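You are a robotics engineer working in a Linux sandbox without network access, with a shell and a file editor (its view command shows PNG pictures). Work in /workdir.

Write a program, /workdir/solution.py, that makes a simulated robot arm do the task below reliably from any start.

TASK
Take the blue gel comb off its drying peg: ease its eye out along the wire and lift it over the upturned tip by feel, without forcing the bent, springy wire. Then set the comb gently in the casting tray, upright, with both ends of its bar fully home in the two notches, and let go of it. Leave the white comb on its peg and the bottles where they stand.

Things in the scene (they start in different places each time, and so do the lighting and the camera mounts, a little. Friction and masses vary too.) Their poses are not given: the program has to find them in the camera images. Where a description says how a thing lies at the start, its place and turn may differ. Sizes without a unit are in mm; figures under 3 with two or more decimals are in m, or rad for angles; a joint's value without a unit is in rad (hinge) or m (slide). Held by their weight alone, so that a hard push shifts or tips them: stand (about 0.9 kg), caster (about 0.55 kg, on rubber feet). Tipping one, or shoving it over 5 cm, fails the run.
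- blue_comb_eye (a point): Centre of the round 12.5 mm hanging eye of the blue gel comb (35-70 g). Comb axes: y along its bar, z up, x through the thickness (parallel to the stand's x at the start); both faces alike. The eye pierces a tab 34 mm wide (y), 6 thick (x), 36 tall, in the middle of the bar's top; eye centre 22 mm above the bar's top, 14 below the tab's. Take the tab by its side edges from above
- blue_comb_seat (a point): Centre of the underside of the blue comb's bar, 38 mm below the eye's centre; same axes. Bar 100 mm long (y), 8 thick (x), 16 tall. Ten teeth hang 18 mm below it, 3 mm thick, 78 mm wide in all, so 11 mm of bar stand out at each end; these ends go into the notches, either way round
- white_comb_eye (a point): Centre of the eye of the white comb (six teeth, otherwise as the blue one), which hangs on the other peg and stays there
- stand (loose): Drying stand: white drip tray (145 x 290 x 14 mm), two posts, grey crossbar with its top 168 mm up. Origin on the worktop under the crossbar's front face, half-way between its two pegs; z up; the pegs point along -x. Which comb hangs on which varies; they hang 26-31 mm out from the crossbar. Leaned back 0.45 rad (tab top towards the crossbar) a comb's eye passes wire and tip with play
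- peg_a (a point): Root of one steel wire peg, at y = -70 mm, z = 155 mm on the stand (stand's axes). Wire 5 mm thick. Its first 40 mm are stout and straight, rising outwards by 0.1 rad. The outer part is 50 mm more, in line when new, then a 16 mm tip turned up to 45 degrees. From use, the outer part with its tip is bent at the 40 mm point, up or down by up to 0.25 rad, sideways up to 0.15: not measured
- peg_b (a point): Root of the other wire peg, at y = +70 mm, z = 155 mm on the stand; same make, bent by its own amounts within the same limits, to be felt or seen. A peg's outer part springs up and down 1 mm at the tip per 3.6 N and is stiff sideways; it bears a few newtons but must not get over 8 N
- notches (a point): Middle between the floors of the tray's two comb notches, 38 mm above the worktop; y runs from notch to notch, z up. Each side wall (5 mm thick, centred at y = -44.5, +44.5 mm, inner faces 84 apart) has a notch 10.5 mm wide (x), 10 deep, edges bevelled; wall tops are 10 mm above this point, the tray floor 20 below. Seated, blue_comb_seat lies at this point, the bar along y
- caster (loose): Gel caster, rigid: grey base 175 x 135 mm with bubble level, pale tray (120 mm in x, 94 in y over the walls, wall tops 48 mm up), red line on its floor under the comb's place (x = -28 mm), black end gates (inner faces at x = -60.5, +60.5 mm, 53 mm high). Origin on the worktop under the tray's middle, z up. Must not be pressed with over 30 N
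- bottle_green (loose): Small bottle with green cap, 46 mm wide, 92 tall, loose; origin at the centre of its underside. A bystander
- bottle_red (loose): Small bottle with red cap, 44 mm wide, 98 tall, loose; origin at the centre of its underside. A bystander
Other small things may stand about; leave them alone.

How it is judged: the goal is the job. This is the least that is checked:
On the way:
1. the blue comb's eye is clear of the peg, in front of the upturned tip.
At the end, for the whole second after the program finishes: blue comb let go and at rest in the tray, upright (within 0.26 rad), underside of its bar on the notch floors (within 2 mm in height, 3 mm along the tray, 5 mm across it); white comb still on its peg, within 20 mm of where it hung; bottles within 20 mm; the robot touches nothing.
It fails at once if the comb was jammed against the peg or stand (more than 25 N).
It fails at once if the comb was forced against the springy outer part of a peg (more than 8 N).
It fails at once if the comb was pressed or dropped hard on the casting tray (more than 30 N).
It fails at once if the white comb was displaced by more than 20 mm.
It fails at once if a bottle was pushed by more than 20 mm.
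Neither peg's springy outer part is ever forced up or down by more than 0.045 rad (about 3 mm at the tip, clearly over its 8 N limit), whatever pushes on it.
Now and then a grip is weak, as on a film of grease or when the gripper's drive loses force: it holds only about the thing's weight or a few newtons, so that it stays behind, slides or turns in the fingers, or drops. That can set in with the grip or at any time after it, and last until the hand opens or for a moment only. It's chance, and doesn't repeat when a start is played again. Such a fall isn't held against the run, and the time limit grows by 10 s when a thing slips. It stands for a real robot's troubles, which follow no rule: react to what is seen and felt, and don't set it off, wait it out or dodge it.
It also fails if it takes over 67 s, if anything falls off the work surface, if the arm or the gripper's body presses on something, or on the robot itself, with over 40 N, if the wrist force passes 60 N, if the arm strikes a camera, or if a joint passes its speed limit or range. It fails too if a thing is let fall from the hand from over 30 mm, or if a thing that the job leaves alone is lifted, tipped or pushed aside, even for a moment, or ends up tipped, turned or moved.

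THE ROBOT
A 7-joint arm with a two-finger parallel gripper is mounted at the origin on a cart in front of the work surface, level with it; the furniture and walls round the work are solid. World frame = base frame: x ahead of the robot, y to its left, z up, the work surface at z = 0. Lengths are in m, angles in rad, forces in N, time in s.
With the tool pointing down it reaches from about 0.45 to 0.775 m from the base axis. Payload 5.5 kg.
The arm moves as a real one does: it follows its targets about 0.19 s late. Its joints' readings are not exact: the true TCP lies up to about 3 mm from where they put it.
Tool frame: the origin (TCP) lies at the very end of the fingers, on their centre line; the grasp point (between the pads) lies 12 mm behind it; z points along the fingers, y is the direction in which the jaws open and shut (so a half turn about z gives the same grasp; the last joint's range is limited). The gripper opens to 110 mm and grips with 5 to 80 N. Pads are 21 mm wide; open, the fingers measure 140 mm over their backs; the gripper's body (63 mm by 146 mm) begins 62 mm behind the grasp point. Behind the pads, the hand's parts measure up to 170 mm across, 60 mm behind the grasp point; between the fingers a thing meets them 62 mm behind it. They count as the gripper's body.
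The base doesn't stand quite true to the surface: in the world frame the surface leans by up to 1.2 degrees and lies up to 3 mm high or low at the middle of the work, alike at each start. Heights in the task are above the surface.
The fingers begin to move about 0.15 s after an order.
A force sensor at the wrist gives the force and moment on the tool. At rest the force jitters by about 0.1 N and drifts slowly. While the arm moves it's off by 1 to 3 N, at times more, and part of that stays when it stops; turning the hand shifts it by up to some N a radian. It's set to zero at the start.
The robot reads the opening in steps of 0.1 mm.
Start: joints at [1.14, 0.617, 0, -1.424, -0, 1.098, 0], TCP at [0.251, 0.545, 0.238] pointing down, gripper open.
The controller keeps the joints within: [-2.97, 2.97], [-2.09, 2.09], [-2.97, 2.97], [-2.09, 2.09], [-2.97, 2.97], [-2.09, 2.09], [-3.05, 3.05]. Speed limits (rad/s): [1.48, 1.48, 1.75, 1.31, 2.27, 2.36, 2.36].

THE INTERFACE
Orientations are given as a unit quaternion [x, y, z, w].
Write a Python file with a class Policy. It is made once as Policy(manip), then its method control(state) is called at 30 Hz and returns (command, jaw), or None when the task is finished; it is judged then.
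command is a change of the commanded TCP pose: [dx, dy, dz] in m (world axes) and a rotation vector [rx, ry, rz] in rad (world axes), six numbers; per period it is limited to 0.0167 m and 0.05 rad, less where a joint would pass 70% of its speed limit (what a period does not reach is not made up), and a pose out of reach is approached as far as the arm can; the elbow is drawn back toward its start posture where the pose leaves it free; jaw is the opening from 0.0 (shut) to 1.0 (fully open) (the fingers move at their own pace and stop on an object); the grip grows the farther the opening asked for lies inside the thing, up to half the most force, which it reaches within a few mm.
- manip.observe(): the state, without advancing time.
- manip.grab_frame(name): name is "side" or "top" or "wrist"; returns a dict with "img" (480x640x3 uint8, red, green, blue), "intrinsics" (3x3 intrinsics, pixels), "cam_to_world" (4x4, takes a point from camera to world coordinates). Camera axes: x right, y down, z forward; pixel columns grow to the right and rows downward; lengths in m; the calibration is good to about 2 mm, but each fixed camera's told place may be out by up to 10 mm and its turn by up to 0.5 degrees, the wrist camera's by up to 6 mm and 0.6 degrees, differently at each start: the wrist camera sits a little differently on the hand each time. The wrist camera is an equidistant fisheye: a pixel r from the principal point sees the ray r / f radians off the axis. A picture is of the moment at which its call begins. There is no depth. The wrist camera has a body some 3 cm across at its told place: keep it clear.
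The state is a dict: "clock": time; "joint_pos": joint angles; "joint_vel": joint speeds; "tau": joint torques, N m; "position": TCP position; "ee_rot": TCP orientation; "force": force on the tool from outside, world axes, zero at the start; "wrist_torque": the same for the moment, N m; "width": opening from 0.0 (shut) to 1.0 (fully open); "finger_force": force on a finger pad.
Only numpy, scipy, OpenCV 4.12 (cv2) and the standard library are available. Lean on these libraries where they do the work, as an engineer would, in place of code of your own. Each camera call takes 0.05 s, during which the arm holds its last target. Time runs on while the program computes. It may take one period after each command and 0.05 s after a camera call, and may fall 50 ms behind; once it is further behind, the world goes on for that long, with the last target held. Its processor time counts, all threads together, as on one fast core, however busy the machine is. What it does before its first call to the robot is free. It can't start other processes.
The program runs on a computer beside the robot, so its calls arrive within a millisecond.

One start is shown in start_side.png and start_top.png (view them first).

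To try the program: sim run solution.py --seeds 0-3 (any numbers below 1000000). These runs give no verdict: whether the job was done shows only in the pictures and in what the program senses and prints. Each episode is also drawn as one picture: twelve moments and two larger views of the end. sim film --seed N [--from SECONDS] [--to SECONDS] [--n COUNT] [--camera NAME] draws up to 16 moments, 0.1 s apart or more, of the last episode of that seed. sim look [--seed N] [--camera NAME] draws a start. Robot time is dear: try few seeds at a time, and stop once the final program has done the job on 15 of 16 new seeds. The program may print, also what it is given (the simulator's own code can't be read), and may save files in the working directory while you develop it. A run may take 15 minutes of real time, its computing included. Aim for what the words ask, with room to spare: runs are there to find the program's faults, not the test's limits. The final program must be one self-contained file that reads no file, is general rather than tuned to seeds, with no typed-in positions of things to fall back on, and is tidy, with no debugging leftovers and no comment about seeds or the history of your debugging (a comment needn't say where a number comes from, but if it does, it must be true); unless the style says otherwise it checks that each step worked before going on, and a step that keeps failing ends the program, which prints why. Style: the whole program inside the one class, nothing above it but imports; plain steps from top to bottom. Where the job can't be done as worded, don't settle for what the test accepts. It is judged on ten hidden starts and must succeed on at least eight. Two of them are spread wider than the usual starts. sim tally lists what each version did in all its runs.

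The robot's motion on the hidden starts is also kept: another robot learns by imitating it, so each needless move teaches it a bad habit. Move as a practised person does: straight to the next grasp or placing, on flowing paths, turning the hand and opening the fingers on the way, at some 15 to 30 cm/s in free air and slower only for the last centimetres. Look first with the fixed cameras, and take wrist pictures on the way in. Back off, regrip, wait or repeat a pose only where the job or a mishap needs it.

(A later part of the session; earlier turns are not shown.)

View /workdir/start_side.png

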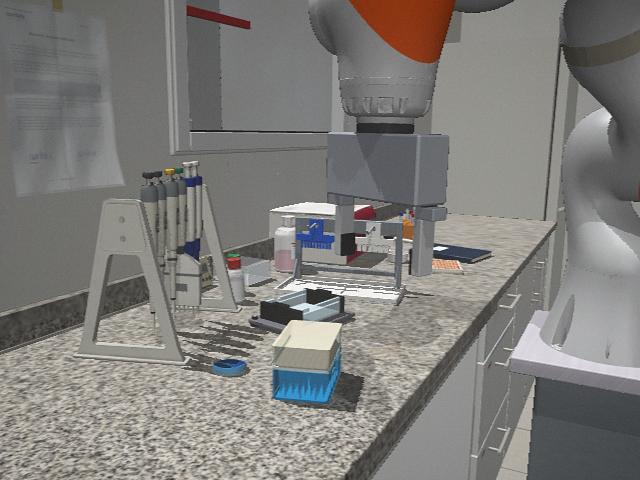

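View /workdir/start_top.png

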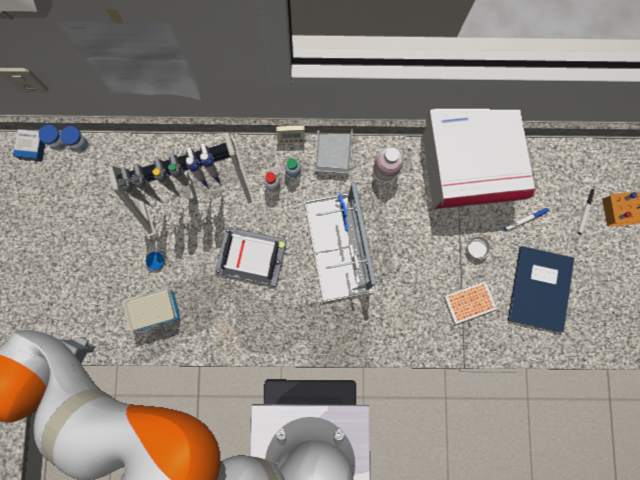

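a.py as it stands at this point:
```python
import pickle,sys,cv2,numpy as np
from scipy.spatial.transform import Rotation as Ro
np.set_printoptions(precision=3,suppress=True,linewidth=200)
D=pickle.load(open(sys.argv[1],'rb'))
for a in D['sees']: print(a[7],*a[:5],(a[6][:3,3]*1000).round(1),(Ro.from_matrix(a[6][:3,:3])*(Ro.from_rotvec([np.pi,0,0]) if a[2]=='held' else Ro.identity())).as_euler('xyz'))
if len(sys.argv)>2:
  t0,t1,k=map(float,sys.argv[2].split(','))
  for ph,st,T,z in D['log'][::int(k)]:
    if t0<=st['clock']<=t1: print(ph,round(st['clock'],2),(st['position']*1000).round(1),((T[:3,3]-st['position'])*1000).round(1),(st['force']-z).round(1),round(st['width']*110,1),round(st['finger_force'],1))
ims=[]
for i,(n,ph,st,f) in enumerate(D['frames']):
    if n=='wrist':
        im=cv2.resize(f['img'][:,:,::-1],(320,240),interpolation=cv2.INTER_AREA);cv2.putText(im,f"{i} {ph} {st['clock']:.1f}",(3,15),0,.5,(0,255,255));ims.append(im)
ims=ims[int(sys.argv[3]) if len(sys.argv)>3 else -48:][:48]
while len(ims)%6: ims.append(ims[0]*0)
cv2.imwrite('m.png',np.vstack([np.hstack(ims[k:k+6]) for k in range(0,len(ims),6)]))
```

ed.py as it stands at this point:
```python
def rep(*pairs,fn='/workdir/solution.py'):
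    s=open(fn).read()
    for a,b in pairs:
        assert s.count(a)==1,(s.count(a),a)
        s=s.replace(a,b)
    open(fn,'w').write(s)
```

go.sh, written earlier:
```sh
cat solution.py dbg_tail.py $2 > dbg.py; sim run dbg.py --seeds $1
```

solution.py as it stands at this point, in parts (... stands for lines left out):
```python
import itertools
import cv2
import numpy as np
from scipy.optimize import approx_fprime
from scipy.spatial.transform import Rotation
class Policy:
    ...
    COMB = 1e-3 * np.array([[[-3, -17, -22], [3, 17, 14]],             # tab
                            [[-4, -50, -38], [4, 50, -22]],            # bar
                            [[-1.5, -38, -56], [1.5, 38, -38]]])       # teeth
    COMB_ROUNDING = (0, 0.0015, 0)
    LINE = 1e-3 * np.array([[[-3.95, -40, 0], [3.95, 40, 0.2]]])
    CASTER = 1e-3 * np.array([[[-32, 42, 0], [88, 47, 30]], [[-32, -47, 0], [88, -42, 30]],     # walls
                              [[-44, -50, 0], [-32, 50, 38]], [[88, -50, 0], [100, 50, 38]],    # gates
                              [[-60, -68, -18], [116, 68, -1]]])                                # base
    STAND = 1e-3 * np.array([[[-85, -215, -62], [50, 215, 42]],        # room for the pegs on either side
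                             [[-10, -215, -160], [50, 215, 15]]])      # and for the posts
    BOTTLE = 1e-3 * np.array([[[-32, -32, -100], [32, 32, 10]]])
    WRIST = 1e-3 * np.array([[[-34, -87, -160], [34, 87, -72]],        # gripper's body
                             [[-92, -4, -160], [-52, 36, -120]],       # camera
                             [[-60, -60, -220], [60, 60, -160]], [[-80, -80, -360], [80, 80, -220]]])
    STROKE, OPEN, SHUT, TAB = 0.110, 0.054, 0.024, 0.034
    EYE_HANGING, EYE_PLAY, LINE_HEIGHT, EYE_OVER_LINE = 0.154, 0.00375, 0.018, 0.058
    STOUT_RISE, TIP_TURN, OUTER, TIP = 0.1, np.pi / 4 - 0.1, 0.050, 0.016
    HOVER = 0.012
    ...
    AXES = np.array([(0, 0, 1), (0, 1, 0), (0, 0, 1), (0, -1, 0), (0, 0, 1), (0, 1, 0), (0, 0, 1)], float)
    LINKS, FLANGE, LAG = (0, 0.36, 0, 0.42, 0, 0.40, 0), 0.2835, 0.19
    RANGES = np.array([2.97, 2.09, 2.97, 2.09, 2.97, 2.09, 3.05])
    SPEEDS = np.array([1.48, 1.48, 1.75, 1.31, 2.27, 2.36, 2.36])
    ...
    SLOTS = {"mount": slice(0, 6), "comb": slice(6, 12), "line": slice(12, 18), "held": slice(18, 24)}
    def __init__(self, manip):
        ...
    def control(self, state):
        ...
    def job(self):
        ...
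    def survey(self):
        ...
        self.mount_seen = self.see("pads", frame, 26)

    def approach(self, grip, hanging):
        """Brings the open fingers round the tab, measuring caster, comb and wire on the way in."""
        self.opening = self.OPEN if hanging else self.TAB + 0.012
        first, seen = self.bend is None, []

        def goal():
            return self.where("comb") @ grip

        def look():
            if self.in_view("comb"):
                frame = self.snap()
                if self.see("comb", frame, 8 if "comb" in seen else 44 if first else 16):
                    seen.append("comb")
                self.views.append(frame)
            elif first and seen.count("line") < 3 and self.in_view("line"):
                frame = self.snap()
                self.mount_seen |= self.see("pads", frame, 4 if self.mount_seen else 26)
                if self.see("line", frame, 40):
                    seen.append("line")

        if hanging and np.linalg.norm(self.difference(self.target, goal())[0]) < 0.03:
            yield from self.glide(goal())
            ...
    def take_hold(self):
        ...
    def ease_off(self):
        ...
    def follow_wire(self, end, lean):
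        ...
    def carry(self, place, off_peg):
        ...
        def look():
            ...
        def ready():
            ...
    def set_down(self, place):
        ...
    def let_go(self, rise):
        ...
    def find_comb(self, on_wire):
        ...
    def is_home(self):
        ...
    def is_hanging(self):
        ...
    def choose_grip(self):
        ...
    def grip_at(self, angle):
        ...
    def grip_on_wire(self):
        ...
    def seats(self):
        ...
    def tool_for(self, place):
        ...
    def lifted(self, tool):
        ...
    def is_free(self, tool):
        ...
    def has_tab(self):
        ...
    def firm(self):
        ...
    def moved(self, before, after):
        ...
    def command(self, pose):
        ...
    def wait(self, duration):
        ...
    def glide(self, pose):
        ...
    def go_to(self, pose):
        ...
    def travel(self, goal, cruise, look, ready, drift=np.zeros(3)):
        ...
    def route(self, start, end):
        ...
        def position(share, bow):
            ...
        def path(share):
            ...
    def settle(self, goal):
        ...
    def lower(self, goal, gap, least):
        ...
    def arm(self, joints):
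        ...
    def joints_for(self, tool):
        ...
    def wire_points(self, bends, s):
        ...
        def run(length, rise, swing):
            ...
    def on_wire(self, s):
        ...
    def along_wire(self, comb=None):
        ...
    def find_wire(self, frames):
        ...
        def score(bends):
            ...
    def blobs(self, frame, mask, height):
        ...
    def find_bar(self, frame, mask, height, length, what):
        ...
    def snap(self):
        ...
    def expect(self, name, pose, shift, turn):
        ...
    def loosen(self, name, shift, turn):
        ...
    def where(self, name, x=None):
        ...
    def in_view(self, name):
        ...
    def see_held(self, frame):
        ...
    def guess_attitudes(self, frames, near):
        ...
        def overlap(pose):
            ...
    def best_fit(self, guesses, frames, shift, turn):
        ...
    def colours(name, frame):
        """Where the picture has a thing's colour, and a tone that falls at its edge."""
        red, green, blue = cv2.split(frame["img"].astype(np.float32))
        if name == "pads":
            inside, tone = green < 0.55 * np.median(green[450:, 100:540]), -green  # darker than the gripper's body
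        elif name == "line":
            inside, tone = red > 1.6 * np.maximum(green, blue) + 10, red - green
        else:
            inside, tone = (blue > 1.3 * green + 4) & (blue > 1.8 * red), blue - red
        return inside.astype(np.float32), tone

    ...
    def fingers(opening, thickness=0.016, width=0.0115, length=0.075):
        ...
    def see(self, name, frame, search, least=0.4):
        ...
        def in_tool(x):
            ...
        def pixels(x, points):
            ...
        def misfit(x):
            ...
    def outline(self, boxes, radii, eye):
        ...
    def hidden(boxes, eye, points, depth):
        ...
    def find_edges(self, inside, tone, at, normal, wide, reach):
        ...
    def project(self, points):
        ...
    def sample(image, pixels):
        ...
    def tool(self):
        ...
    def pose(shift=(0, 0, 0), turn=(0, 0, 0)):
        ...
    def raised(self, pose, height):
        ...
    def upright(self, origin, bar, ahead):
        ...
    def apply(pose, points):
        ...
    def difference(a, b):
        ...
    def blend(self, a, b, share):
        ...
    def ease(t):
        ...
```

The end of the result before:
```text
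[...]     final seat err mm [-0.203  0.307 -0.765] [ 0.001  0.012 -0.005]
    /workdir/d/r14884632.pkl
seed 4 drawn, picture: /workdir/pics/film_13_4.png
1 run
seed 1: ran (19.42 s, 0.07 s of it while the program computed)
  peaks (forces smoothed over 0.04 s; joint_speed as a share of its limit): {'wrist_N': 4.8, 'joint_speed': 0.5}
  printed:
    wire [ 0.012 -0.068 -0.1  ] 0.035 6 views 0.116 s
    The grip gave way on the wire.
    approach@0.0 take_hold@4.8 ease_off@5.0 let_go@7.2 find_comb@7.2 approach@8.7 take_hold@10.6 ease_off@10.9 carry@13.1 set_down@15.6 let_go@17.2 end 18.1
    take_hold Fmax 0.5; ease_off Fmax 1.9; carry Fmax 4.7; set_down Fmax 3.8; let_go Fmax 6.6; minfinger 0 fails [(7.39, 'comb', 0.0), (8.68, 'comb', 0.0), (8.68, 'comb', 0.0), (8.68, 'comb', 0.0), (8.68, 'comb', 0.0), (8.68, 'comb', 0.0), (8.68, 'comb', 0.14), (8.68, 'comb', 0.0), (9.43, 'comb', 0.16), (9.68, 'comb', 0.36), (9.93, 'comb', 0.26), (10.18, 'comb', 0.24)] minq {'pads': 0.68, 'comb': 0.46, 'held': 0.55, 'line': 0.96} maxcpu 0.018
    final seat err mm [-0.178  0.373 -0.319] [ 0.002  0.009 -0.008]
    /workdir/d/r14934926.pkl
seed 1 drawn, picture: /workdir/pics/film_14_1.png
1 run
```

```bash
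cd /workdir; python3 a.py d/r14884632.pkl | sed -n '20,52p'; python3 a.py d/r14884632.pkl 0,0,1 14 >/dev/null; cp m.png m2.png; python3 a.py d/r14934926.pkl | sed -n '18,52p';python3 a.py d/r14934926.pkl 0,0,1 14 >/dev/null; python3 -c "
import cv2,numpy as np
cv2.imwrite('m.png',np.vstack([cv2.imread('m2.png')[:720],cv2.imread('m.png')[:720]]))"
```

View /workdir/m.png

```text
18 7.57 let_go comb False 0.0 [ 471.2 -131.8  168.7] [-0.     0.641 -1.69 ]
19 9.32 find_comb comb True 0.88 [ 465.  -208.4  146.8] [ 0.002  0.094 -1.715]
19 9.32 find_comb comb True 0.87 [ 465.  -208.4  146.8] [ 0.002  0.094 -1.715]
19 9.32 find_comb comb True 0.87 [ 465.  -208.4  146.8] [ 0.002  0.094 -1.715]
19 9.32 find_comb comb True 0.88 [ 465.  -208.4  146.9] [ 0.002  0.094 -1.715]
19 9.32 find_comb comb True 0.87 [ 465.  -208.4  146.8] [ 0.002  0.094 -1.715]
19 9.32 find_comb comb True 0.87 [ 465.  -208.4  146.8] [ 0.002  0.094 -1.715]
19 9.32 find_comb comb False 0.0 [ 467.5 -183.2  149.6] [ 0.    0.   -1.69]
19 9.32 find_comb comb False 0.0 [ 468.6 -171.6  152. ] [ 0.    0.   -1.69]
19 9.32 find_comb comb False 0.0 [ 469.4 -160.2  155.7] [ 0.    0.   -1.69]
19 9.32 find_comb comb False 0.0 [ 470.1 -148.8  159.4] [ 0.    0.   -1.69]
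19 9.32 find_comb comb False 0.0 [ 470.9 -137.4  163. ] [ 0.    0.   -1.69]
19 9.32 find_comb comb False 0.0 [ 471.6 -127.6  168.8] [ 0.    0.   -1.69]
20 9.56 approach comb True 0.89 [ 464.8 -208.4  146.9] [-0.019  0.083 -1.722]
21 9.81 approach comb False 0.33 [ 464.8 -208.4  146.9] [-0.019  0.083 -1.722]
22 10.06 approach comb True 0.46 [ 464.8 -209.3  146.9] [-0.018  0.081 -1.722]
23 10.31 approach comb True 0.79 [ 464.8 -208.5  146.8] [-0.015  0.077 -1.721]
24 10.56 approach comb True 0.82 [ 464.8 -207.9  146.7] [-0.013  0.081 -1.72 ]
25 10.81 approach comb False 0.36 [ 464.8 -207.9  146.7] [-0.013  0.081 -1.72 ]
26 11.53 take_hold held True 0.76 [  7.3   0.1 -17.5] [ 0.009  0.018 -0.005]
27 11.84 ease_off held True 0.76 [  7.3   0.2 -17.6] [ 0.01   0.017 -0.005]
28 12.16 ease_off held True 0.76 [  7.2   0.  -17.4] [ 0.007  0.021 -0.005]
29 12.47 ease_off held True 0.74 [  7.2   0.2 -17.3] [ 0.011  0.022 -0.007]
30 12.79 ease_off held True 0.76 [  7.3   0.2 -17.3] [ 0.01   0.021 -0.006]
31 13.11 ease_off held True 0.76 [  7.4   0.2 -17.4] [ 0.012  0.017 -0.005]
32 13.43 ease_off held True 0.76 [  7.5   0.2 -17.6] [ 0.012  0.016 -0.005]
33 13.74 ease_off held True 0.76 [  7.6   0.2 -17.7] [ 0.012  0.013 -0.004]
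34 14.06 ease_off held True 0.82 [  7.5   0.2 -17.6] [ 0.011  0.015 -0.005]
35 14.38 ease_off held True 0.82 [  7.5   0.2 -17.8] [ 0.012  0.013 -0.004]
36 14.69 ease_off held True 0.82 [  7.5   0.2 -17.7] [ 0.013  0.013 -0.005]
37 15.07 carry held True 0.82 [  7.5   0.2 -17.7] [ 0.011  0.014 -0.004]
37 15.07 carry line True 1.0 [429.6 201.   16.7] [ 0.003 -0.002 -1.424]
38 15.32 carry held True 0.82 [  7.5   0.2 -17.7] [ 0.012  0.013 -0.004]
16 6.61 ease_off held True 0.58 [ -0.3   0.3 -17.2] [ 0.009  0.008 -0.006]
17 6.92 ease_off held True 0.59 [ -0.2   0.4 -17.2] [ 0.01   0.007 -0.005]
18 7.21 let_go comb True 0.52 [492.5 -43.3 156.5] [-0.098  0.196 -1.373]
19 7.39 find_comb comb False 0.0 [492.5 -43.3 156.5] [-0.098  0.196 -1.373]
20 8.68 find_comb comb False 0.0 [ 510.2 -116.7  148.1] [ 0.     0.    -1.349]
20 8.68 find_comb comb False 0.0 [ 507.6 -105.   149.3] [ 0.     0.    -1.349]
20 8.68 find_comb comb False 0.0 [504.9 -93.4 150.5] [ 0.     0.    -1.349]
20 8.68 find_comb comb False 0.0 [501.7 -81.9 151.3] [ 0.     0.    -1.349]
20 8.68 find_comb comb False 0.0 [497.9 -70.5 151.7] [ 0.     0.    -1.349]
20 8.68 find_comb comb False 0.14 [494.1 -59.1 152.1] [ 0.     0.    -1.349]
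20 8.68 find_comb comb True 0.62 [490.1 -47.7 151.6] [-0.008 -0.008 -1.315]
20 8.68 find_comb comb True 0.6 [490.1 -47.7 151.5] [-0.009 -0.007 -1.315]
20 8.68 find_comb comb True 0.59 [490.1 -47.7 151.5] [-0.009 -0.007 -1.314]
20 8.68 find_comb comb False 0.0 [486.9 -37.3 155.3] [ 0.     0.    -1.349]
21 8.93 approach comb True 0.57 [491.1 -48.  150. ] [ 0.014 -0.066 -1.322]
22 9.18 approach comb True 0.46 [490.8 -48.1 150.7] [ 0.026 -0.064 -1.322]
23 9.43 approach comb False 0.16 [490.8 -48.1 150.7] [ 0.026 -0.064 -1.322]
24 9.68 approach comb False 0.36 [490.8 -48.1 150.7] [ 0.026 -0.064 -1.322]
25 9.93 approach comb False 0.26 [490.8 -48.1 150.7] [ 0.026 -0.064 -1.322]
26 10.18 approach comb False 0.24 [490.8 -48.1 150.7] [ 0.026 -0.064 -1.322]
27 10.86 take_hold held True 0.55 [ -0.7   0.1 -18.1] [ 0.01  -0.068 -0.003]
28 11.88 ease_off held True 0.63 [ -0.6   0.2 -18.1] [ 0.01  -0.07  -0.005]
29 12.19 ease_off held True 0.61 [ -0.6   0.3 -18. ] [ 0.012 -0.07  -0.006]
30 12.51 ease_off held True 0.63 [ -0.6   0.3 -18. ] [ 0.012 -0.069 -0.006]
31 12.82 ease_off held True 0.66 [ -0.6   0.2 -18. ] [ 0.011 -0.07  -0.006]
32 13.31 carry held True 0.78 [ -0.7   0.  -18.1] [ 0.006 -0.07  -0.003]
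33 13.56 carry held True 0.79 [ -0.7  -0.  -18.1] [ 0.005 -0.069 -0.002]
34 13.81 carry held True 0.79 [ -0.7  -0.  -18.2] [ 0.006 -0.07  -0.003]
34 13.81 carry line True 0.96 [523.6 232.3  17.5] [ 0.003  0.004 -1.416]
35 14.06 carry held True 0.84 [ -0.7  -0.1 -18.1] [ 0.005 -0.069 -0.002]
35 14.06 carry line True 1.0 [524.  232.6  17.1] [ 0.002  0.006 -1.415]
36 14.31 carry held True 0.85 [ -0.7   0.1 -18.1] [ 0.008 -0.069 -0.004]
36 14.31 carry line True 0.97 [523.9 232.6  17.1] [ 0.002  0.006 -1.416]
37 14.56 carry held True 0.78 [ -0.7   0.1 -18.1] [ 0.008 -0.068 -0.004]
37 14.56 carry line True 1.0 [523.9 232.6  17.6] [ 0.003  0.004 -1.416]
```

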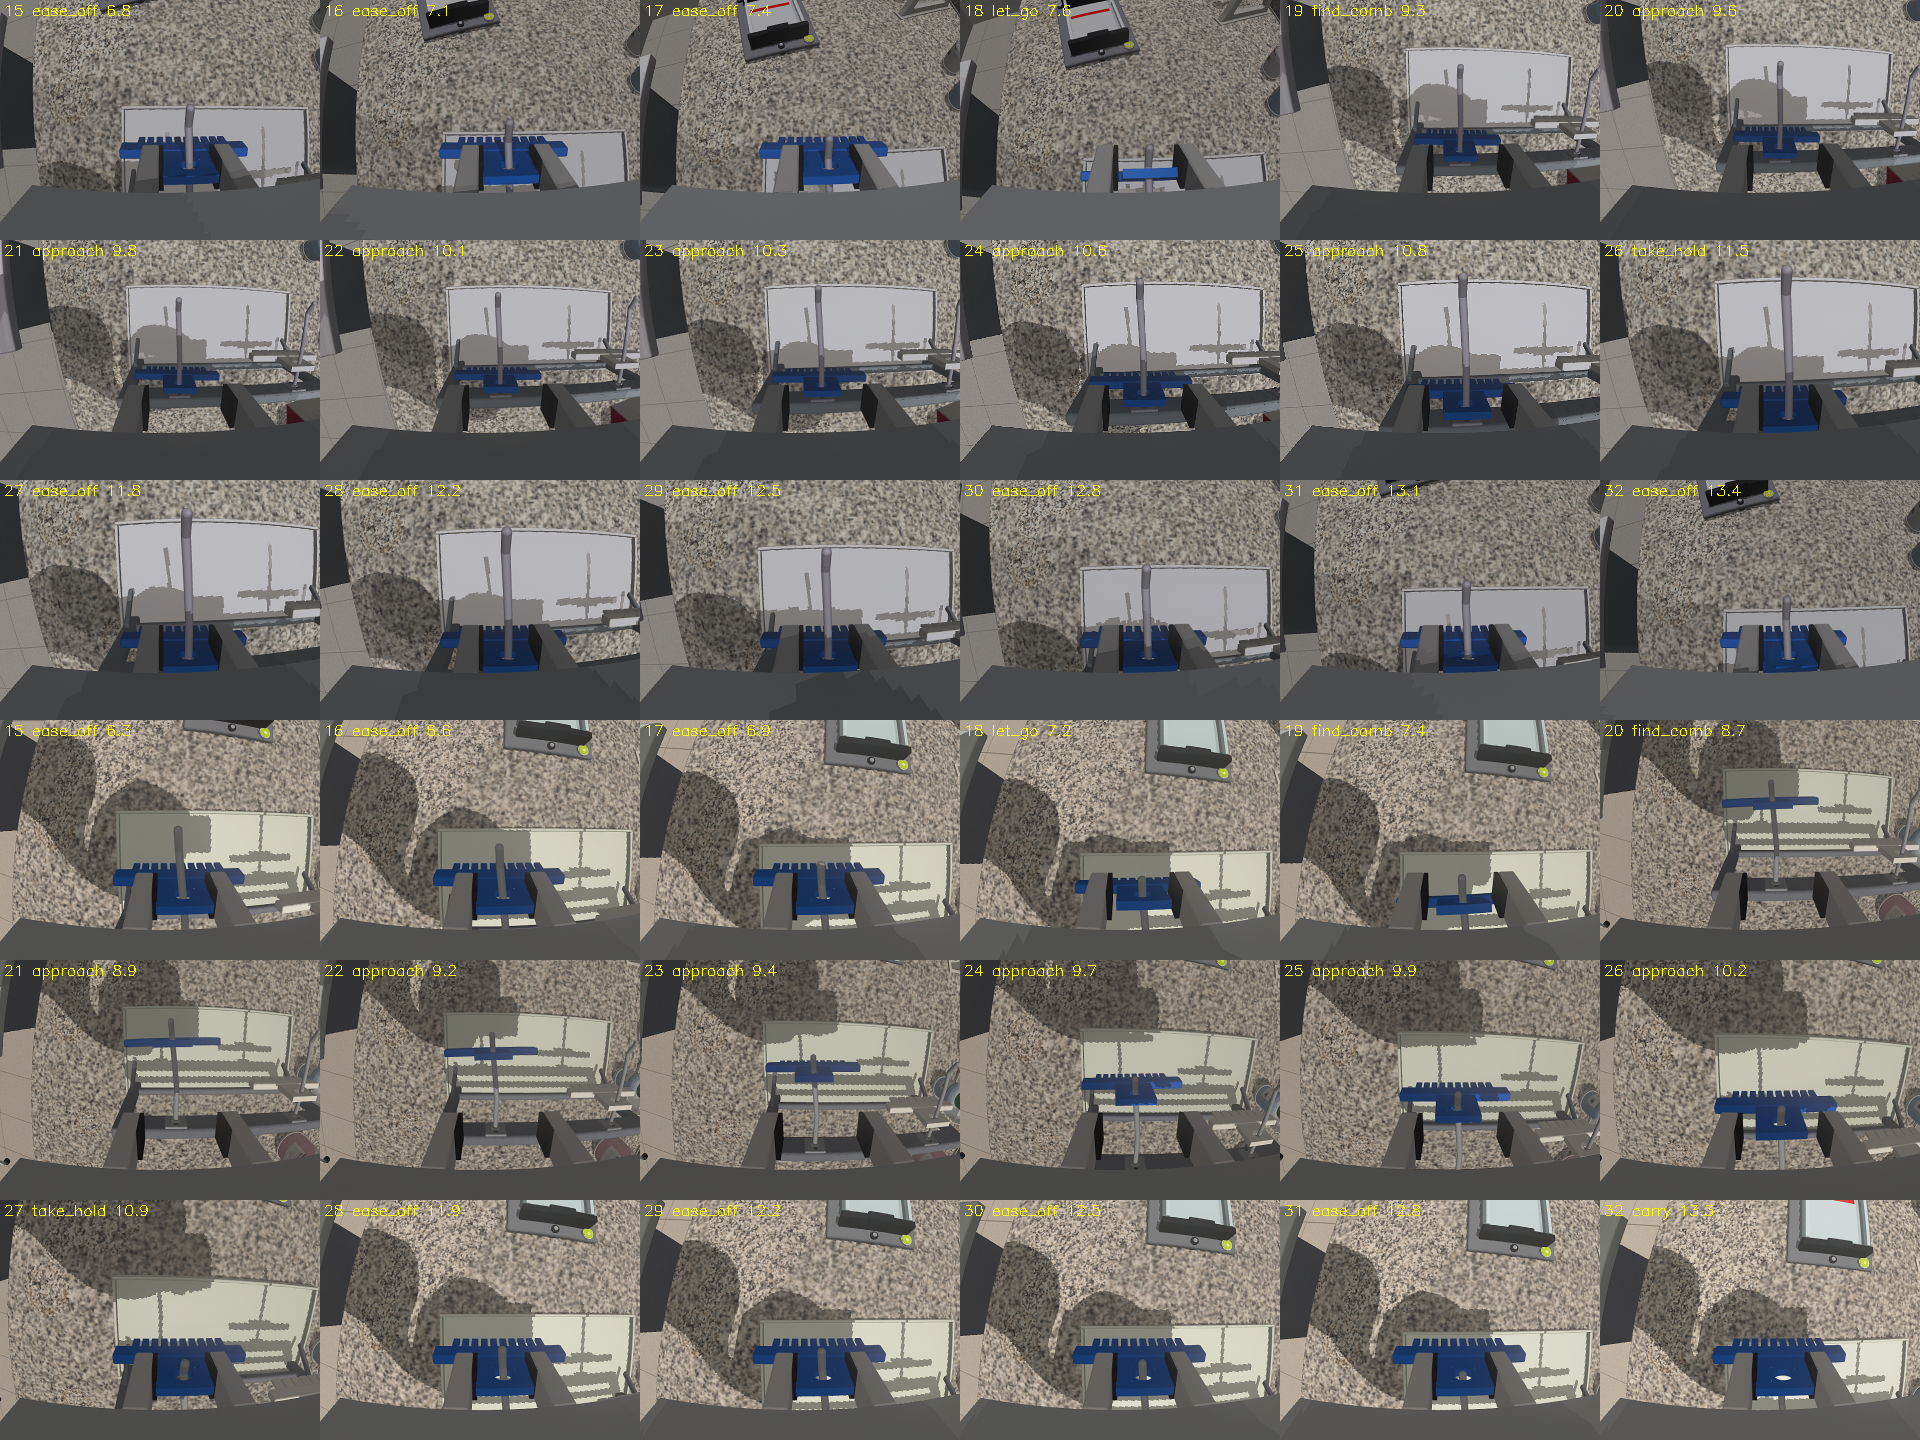

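```bash
cd /workdir; python3 - <<'E'
from ed import rep
rep(('''        def goal():
            return self.where("comb") @ grip

        def look():
            if self.in_view("comb"):
                frame = self.snap()
''','''        def goal():
            comb = self.where("comb")
            if hanging and not first:  # it may still be swinging
                comb[:3, :3] = self.peg[:3, :3]
            return comb @ grip

        def look():
            if self.in_view("comb"):
                frame = self.snap()
                if hanging and not first:
                    self.loosen("comb", 0.001, 0.08)
'''),
("(blue > 1.3 * green + 4) & (blue > 1.8 * red)","(blue > 1.2 * green + 4) & (blue > 1.35 * red + 8)"))
import pickle,cv2,numpy as np
from solution import Policy
F=pickle.load(open('d/r14934926.pkl','rb'))['frames']
out=[]
for i in (8,21,23):
    im=F[i][3]['img'];m=Policy.colours('comb',F[i][3])[0]
    out.append(np.vstack([im[:,:,::-1],np.dstack([m*255]*3).astype(np.uint8)]))
cv2.imwrite('m.png',np.hstack(out))
E
cat > inj_bend.py <<'E'

B2=Policy
class Policy(B2):
    def find_wire(s,fr):
        super().find_wire(fr);e=np.array([0,.1,.0]) if s.bend[1]<0.1 else np.array([0,-.1,.05]);s.bend=s.bend+e;print('err',e)
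    def report(s,st):
        print([tuple((l[1]['force']-l[3]).round(1).tolist()) for l in s.log if l[0]=='ease_off'][30::4]);super().report(st)
E
bash go.sh 1-2 inj_bend.py; bash go.sh 6-9 inj_drop.py
```

View /workdir/m.png

```text
seed 1: ran (15.48 s, 0.05 s of it while the program computed)
  peaks (forces smoothed over 0.04 s; joint_speed as a share of its limit): {'wrist_N': 5.93, 'joint_speed': 0.5}
  printed:
    wire [ 0.012 -0.068 -0.1  ] 0.035 6 views 0.111 s
    err [0.  0.1 0. ]
    [(-0.4, 0.6, -0.6), (0.1, -0.1, -0.4), (-0.1, 0.3, -1.2), (-0.1, -2.3, -4.5), (0.9, -0.7, -5.0), (0.4, -0.8, -1.9), (-0.4, -0.5, -1.2), (-0.5, -0.8, -0.5), (0.0, -0.9, -0.2), (0.2, -1.8, -2.4), (-0.8, 0.7, -2.9), (0.0, 0.5, -3.7), (0.1, 0.4, -3.1), (-0.3, -0.6, -1.0), (0.3, -0.5, -1.3), (-0.2, -0.1, -1.0), (0.3, -0.1, -1.9), (-0.3, 0.7, -3.2), (0.1, 0.4, -2.8)]
    approach@0.0 take_hold@4.8 ease_off@5.0 carry@9.3 set_down@11.8 let_go@13.2 end 14.1
    take_hold Fmax 0.6; ease_off Fmax 6.4; carry Fmax 5.1; set_down Fmax 4.4; let_go Fmax 7.5; minfinger 40 fails [] minq {'pads': 0.68, 'held': 0.83, 'comb': 0.83, 'line': 0.96} maxcpu 0.037
    final seat err mm [-0.02   0.351  0.442] [ 0.003 -0.005 -0.005]
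    /workdir/d/r15016756.pkl
seed 2: ran (15.03 s, 0.05 s of it while the program computed)
  peaks (forces smoothed over 0.04 s; joint_speed as a share of its limit): {'wrist_N': 5.44, 'joint_speed': 0.49}
  printed:
    wire [0.012 0.161 0.131] 0.035 6 views 0.109 s
    err [ 0.   -0.1   0.05]
    [(0.5, 0.7, 0.4), (-0.3, -0.9, -1.1), (0.6, -0.0, -0.6), (0.1, -0.5, -0.1), (-0.4, -0.2, 1.0), (-1.9, -0.9, 2.3), (-0.5, -0.4, 0.3), (-0.0, -0.5, 0.4), (-0.9, -0.9, -0.3), (-1.3, -1.0, 0.9), (-0.4, 0.2, 0.5)]
    approach@0.0 take_hold@5.0 ease_off@5.3 carry@8.2 set_down@11.1 let_go@12.8 end 13.7
    take_hold Fmax 0.5; ease_off Fmax 3.3; carry Fmax 4.5; set_down Fmax 3.8; let_go Fmax 6.5; minfinger 40 fails [] minq {'pads': 0.94, 'line': 0.55, 'comb': 0.81, 'held': 0.85} maxcpu 0.025
    final seat err mm [ 0.16   0.358 -0.356] [ 0.002 -0.005 -0.002]
    /workdir/d/r15028864.pkl
seed 1 drawn, picture: /workdir/pics/film_16_1.png
seed 2 drawn, picture: /workdir/pics/film_16_2.png
2 run
seed 6: ran (13.02 s, 0.67 s of it while the program computed)
  peaks (forces smoothed over 0.04 s; joint_speed as a share of its limit): {'wrist_N': 3.77, 'joint_speed': 0.49}
  printed:
    wire [0.01  0.088 0.049] 0.035 6 views 0.092 s
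    drop after 0.8322648568730124
    The comb has dropped.
    fallen at [0.693 0.045 0.   ] z-axis [-0.886  0.464  0.005] in line frame [ 0.174  0.227 -0.019] peg [-0.152  0.079 -0.153]
    Stopped: the comb has fallen where the hand cannot take it
    approach@0.0 take_hold@5.0 ease_off@5.2 carry@8.0 find_comb@9.1 end 11.0
    take_hold Fmax 0.4; ease_off Fmax 1.5; carry Fmax 4.2; minfinger 0 fails [(9.07, 'comb', 0.28), (11.0, 'comb', 0.18)] minq {'pads': 0.97, 'held': 0.83, 'comb': 0.23, 'line': 1.0} maxcpu 0.022
    final seat err mm [194.108 259.138 -39.293] [ 1.589  0.905 -1.63 ]
    /workdir/d/r15075614.pkl
seed 7: ran (47.93 s, 0.68 s of it while the program computed)
  peaks (forces smoothed over 0.04 s; joint_speed as a share of its limit): {'wrist_N': 4.77, 'joint_speed': 0.49}
  printed:
    /workdir/dbg.py:58: UserWarning: Gimbal lock detected. Setting third angle to zero since it is not possible to uniquely determine all angles.
      return next(self.steps, None)
    wire [ 0.013 -0.083  0.15 ] 0.035 6 views 0.089 s
    drop after 0.5856862999975119
    The comb has dropped.
    fallen at [ 0.378 -0.086 -0.001] z-axis [-0.296 -0.955  0.01 ] in line frame [ 0.265 -0.02  -0.013] peg [-0.132 -0.015 -0.153]
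     grip [ -0. -60. 180.] place [0.047 0.    0.034] [1. 0. 0.] 0.05 s
    fallen at [0.439 0.123 0.05 ] z-axis [-0.195 -0.981 -0.005] in line frame [ 0.047 -0.     0.035] peg [-0.347  0.016 -0.102]
     grip [180. -90.   0.] place [0.027 0.    0.034] [-1.  0.  0.] 0.04 s
    fallen at [0.443 0.142 0.05 ] z-axis [0.194 0.981 0.024] in line frame [0.027 0.    0.036] peg [-0.367  0.017 -0.102]
     grip [180. -45.   0.] place [0.    0.    0.058] [0. 0. 1.] 0.02 s
    approach@0.0 take_hold@5.5 ease_off@5.7 carry@8.5 find_comb@9.4 approach@11.5 take_hold@15.4 carry@15.6 set_down@19.1 let_go@20.6 approach@21.6 take_hold@25.0 carry@25.3 set_down@31.6 let_go@32.8 approach@33.6 take_hold@37.7 carry@37.9 set_down@44.0 let_go@45.6 end 46.5
    take_hold Fmax 0.5; ease_off Fmax 1.3; carry Fmax 4.2; set_down Fmax 3.5; let_go Fmax 5.9; minfinger 0 fails [(9.53, 'comb', 0.32), (28.42, 'line', 0.28), (29.92, 'line', 0.0), (30.17, 'line', 0.0), (30.42, 'line', 0.0), (30.67, 'line', 0.0), (43.48, 'line', 0.0), (43.73, 'line', 0.0)] minq {'comb': 0.61, 'held': 0.73, 'pads': 0.94, 'line': 0.42} maxcpu 0.024
    final seat err mm [-0.304  0.019  0.306] [-0.001 -0.031  0.003]
    /workdir/d/r15186720.pkl
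seed 8: ran (38.62 s, 0.73 s of it while the program computed)
  peaks (forces smoothed over 0.04 s; joint_speed as a share of its limit): {'wrist_N': 6.74, 'joint_speed': 0.51}
  printed:
    wire [ 0.01  -0.014  0.037] 0.035 6 views 0.102 s
    drop after 0.6782056063805854
    The comb has dropped.
    fallen at [ 0.499 -0.045 -0.001] z-axis [ 0.164 -0.986  0.003] in line frame [ 0.238 -0.022 -0.022] peg [-0.133  0.001 -0.154]
     grip [ -0. -75. 180.] place [0.027 0.    0.034] [-1.  0.  0.] 0.02 s
    fallen at [0.466 0.166 0.05 ] z-axis [-0.254  0.967  0.004] in line frame [0.027 0.    0.035] peg [-0.346 -0.002 -0.102]
     grip [180. -45.   0.] place [0.    0.    0.058] [0. 0. 1.] 0.02 s
    approach@0.0 take_hold@5.2 ease_off@5.5 carry@8.2 find_comb@9.2 approach@11.1 take_hold@14.7 carry@14.9 set_down@21.5 let_go@23.1 approach@24.1 take_hold@28.5 carry@28.7 set_down@34.9 let_go@36.3 end 37.2
    take_hold Fmax 0.4; ease_off Fmax 2.3; carry Fmax 5.1; set_down Fmax 5.1; let_go Fmax 8.5; minfinger 0 fails [(2.17, 'line', 0.23), (2.42, 'line', 0.22), (2.67, 'line', 0.22), (9.2, 'comb', 0.33), (19.87, 'line', 0.0), (20.12, 'line', 0.0), (20.37, 'line', 0.18), (20.62, 'line', 0.0), (20.87, 'line', 0.0), (21.12, 'line', 0.0), (34.3, 'line', 0.0), (34.55, 'line', 0.0)] minq {'line': 1.0, 'pads': 0.94, 'comb': 0.59, 'held': 0.77} maxcpu 0.023
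    final seat err mm [-0.246  0.039  1.096] [ 0.001 -0.005 -0.004]
    /workdir/d/r15225052.pkl
seed 9: ran (40.4 s, 0.58 s of it while the program computed)
  peaks (forces smoothed over 0.04 s; joint_speed as a share of its limit): {'wrist_N': 46.35, 'joint_speed': 0.49}
  printed:
    /workdir/dbg.py:58: UserWarning: Gimbal lock detected. Setting third angle to zero since it is not possible to uniquely determine all angles.
      return next(self.steps, None)
    wire [ 0.01  -0.16  -0.141] 0.035 6 views 0.082 s
    drop after 1.2929232633780006
    The comb has dropped.
    fallen at [0.383 0.285 0.002] z-axis [ 0.789 -0.614  0.026] in line frame [ 0.005 -0.114 -0.014] peg [-0.397 -0.195 -0.151]
     grip [180. -90.   0.] place [0.027 0.    0.034] [-1.  0.  0.] 0.03 s
    approach@0.0 take_hold@5.0 ease_off@5.2 carry@8.0 find_comb@9.6 approach@11.5 end 15.4
    take_hold Fmax 0.5; ease_off Fmax 1.8; carry Fmax 3.7; minfinger 0 fails [(1.47, 'pads', 0.19), (1.72, 'pads', 0.0), (1.97, 'pads', 0.24), (6.2, 'held', 0.31), (6.2, 'held', 0.0), (6.2, 'held', 0.0), (9.6, 'comb', 0.08)] minq {'comb': 0.35, 'pads': 0.54, 'line': 0.51, 'held': 0.52} maxcpu 0.024
    final seat err mm [ -11.891 -146.778  -34.243] [-0.831  1.384  0.839]
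    /workdir/d/r15121756.pkl
    fallen at [0.493 0.242 0.051] z-axis [0.172 0.985 0.014] in line frame [0.026 0.001 0.034] peg [-0.372 -0.079 -0.102]
     grip [180. -45.   0.] place [0.    0.    0.058] [0. 0. 1.] 0.02 s
    approach@0.0 take_hold@5.0 ease_off@5.2 carry@8.0 find_comb@9.6 approach@11.5 take_hold@15.6 carry@15.9 set_down@23.9 let_go@25.4 approach@26.3 take_hold@30.4 carry@30.6 set_down@36.7 let_go@38.1 end 39.0
    take_hold Fmax 30.3; ease_off Fmax 1.8; carry Fmax 43.5; set_down Fmax 29.6; let_go Fmax 6.1; minfinger 0 fails [(1.47, 'pads', 0.19), (1.72, 'pads', 0.0), (1.97, 'pads', 0.24), (6.2, 'held', 0.31), (6.2, 'held', 0.0), (6.2, 'held', 0.0), (9.6, 'comb', 0.08), (18.85, 'line', 0.0), (19.1, 'line', 0.24), (21.35, 'line', 0.32), (21.6, 'line', 0.0), (21.85, 'line', 0.0)] minq {'comb': 0.35, 'pads': 0.54, 'line': 0.42, 'held': 0.52} maxcpu 0.024
    final seat err mm [-0.034  0.146  1.037] [-0.002 -0.003 -0.003]
    /workdir/d/r15241667.pkl
seed 6 drawn, picture: /workdir/pics/film_20_6.png
seed 7 drawn, picture: /workdir/pics/film_20_7.png
seed 8 drawn, picture: /workdir/pics/film_20_8.png
seed 9 drawn, picture: /workdir/pics/film_20_9.png
4 run
```

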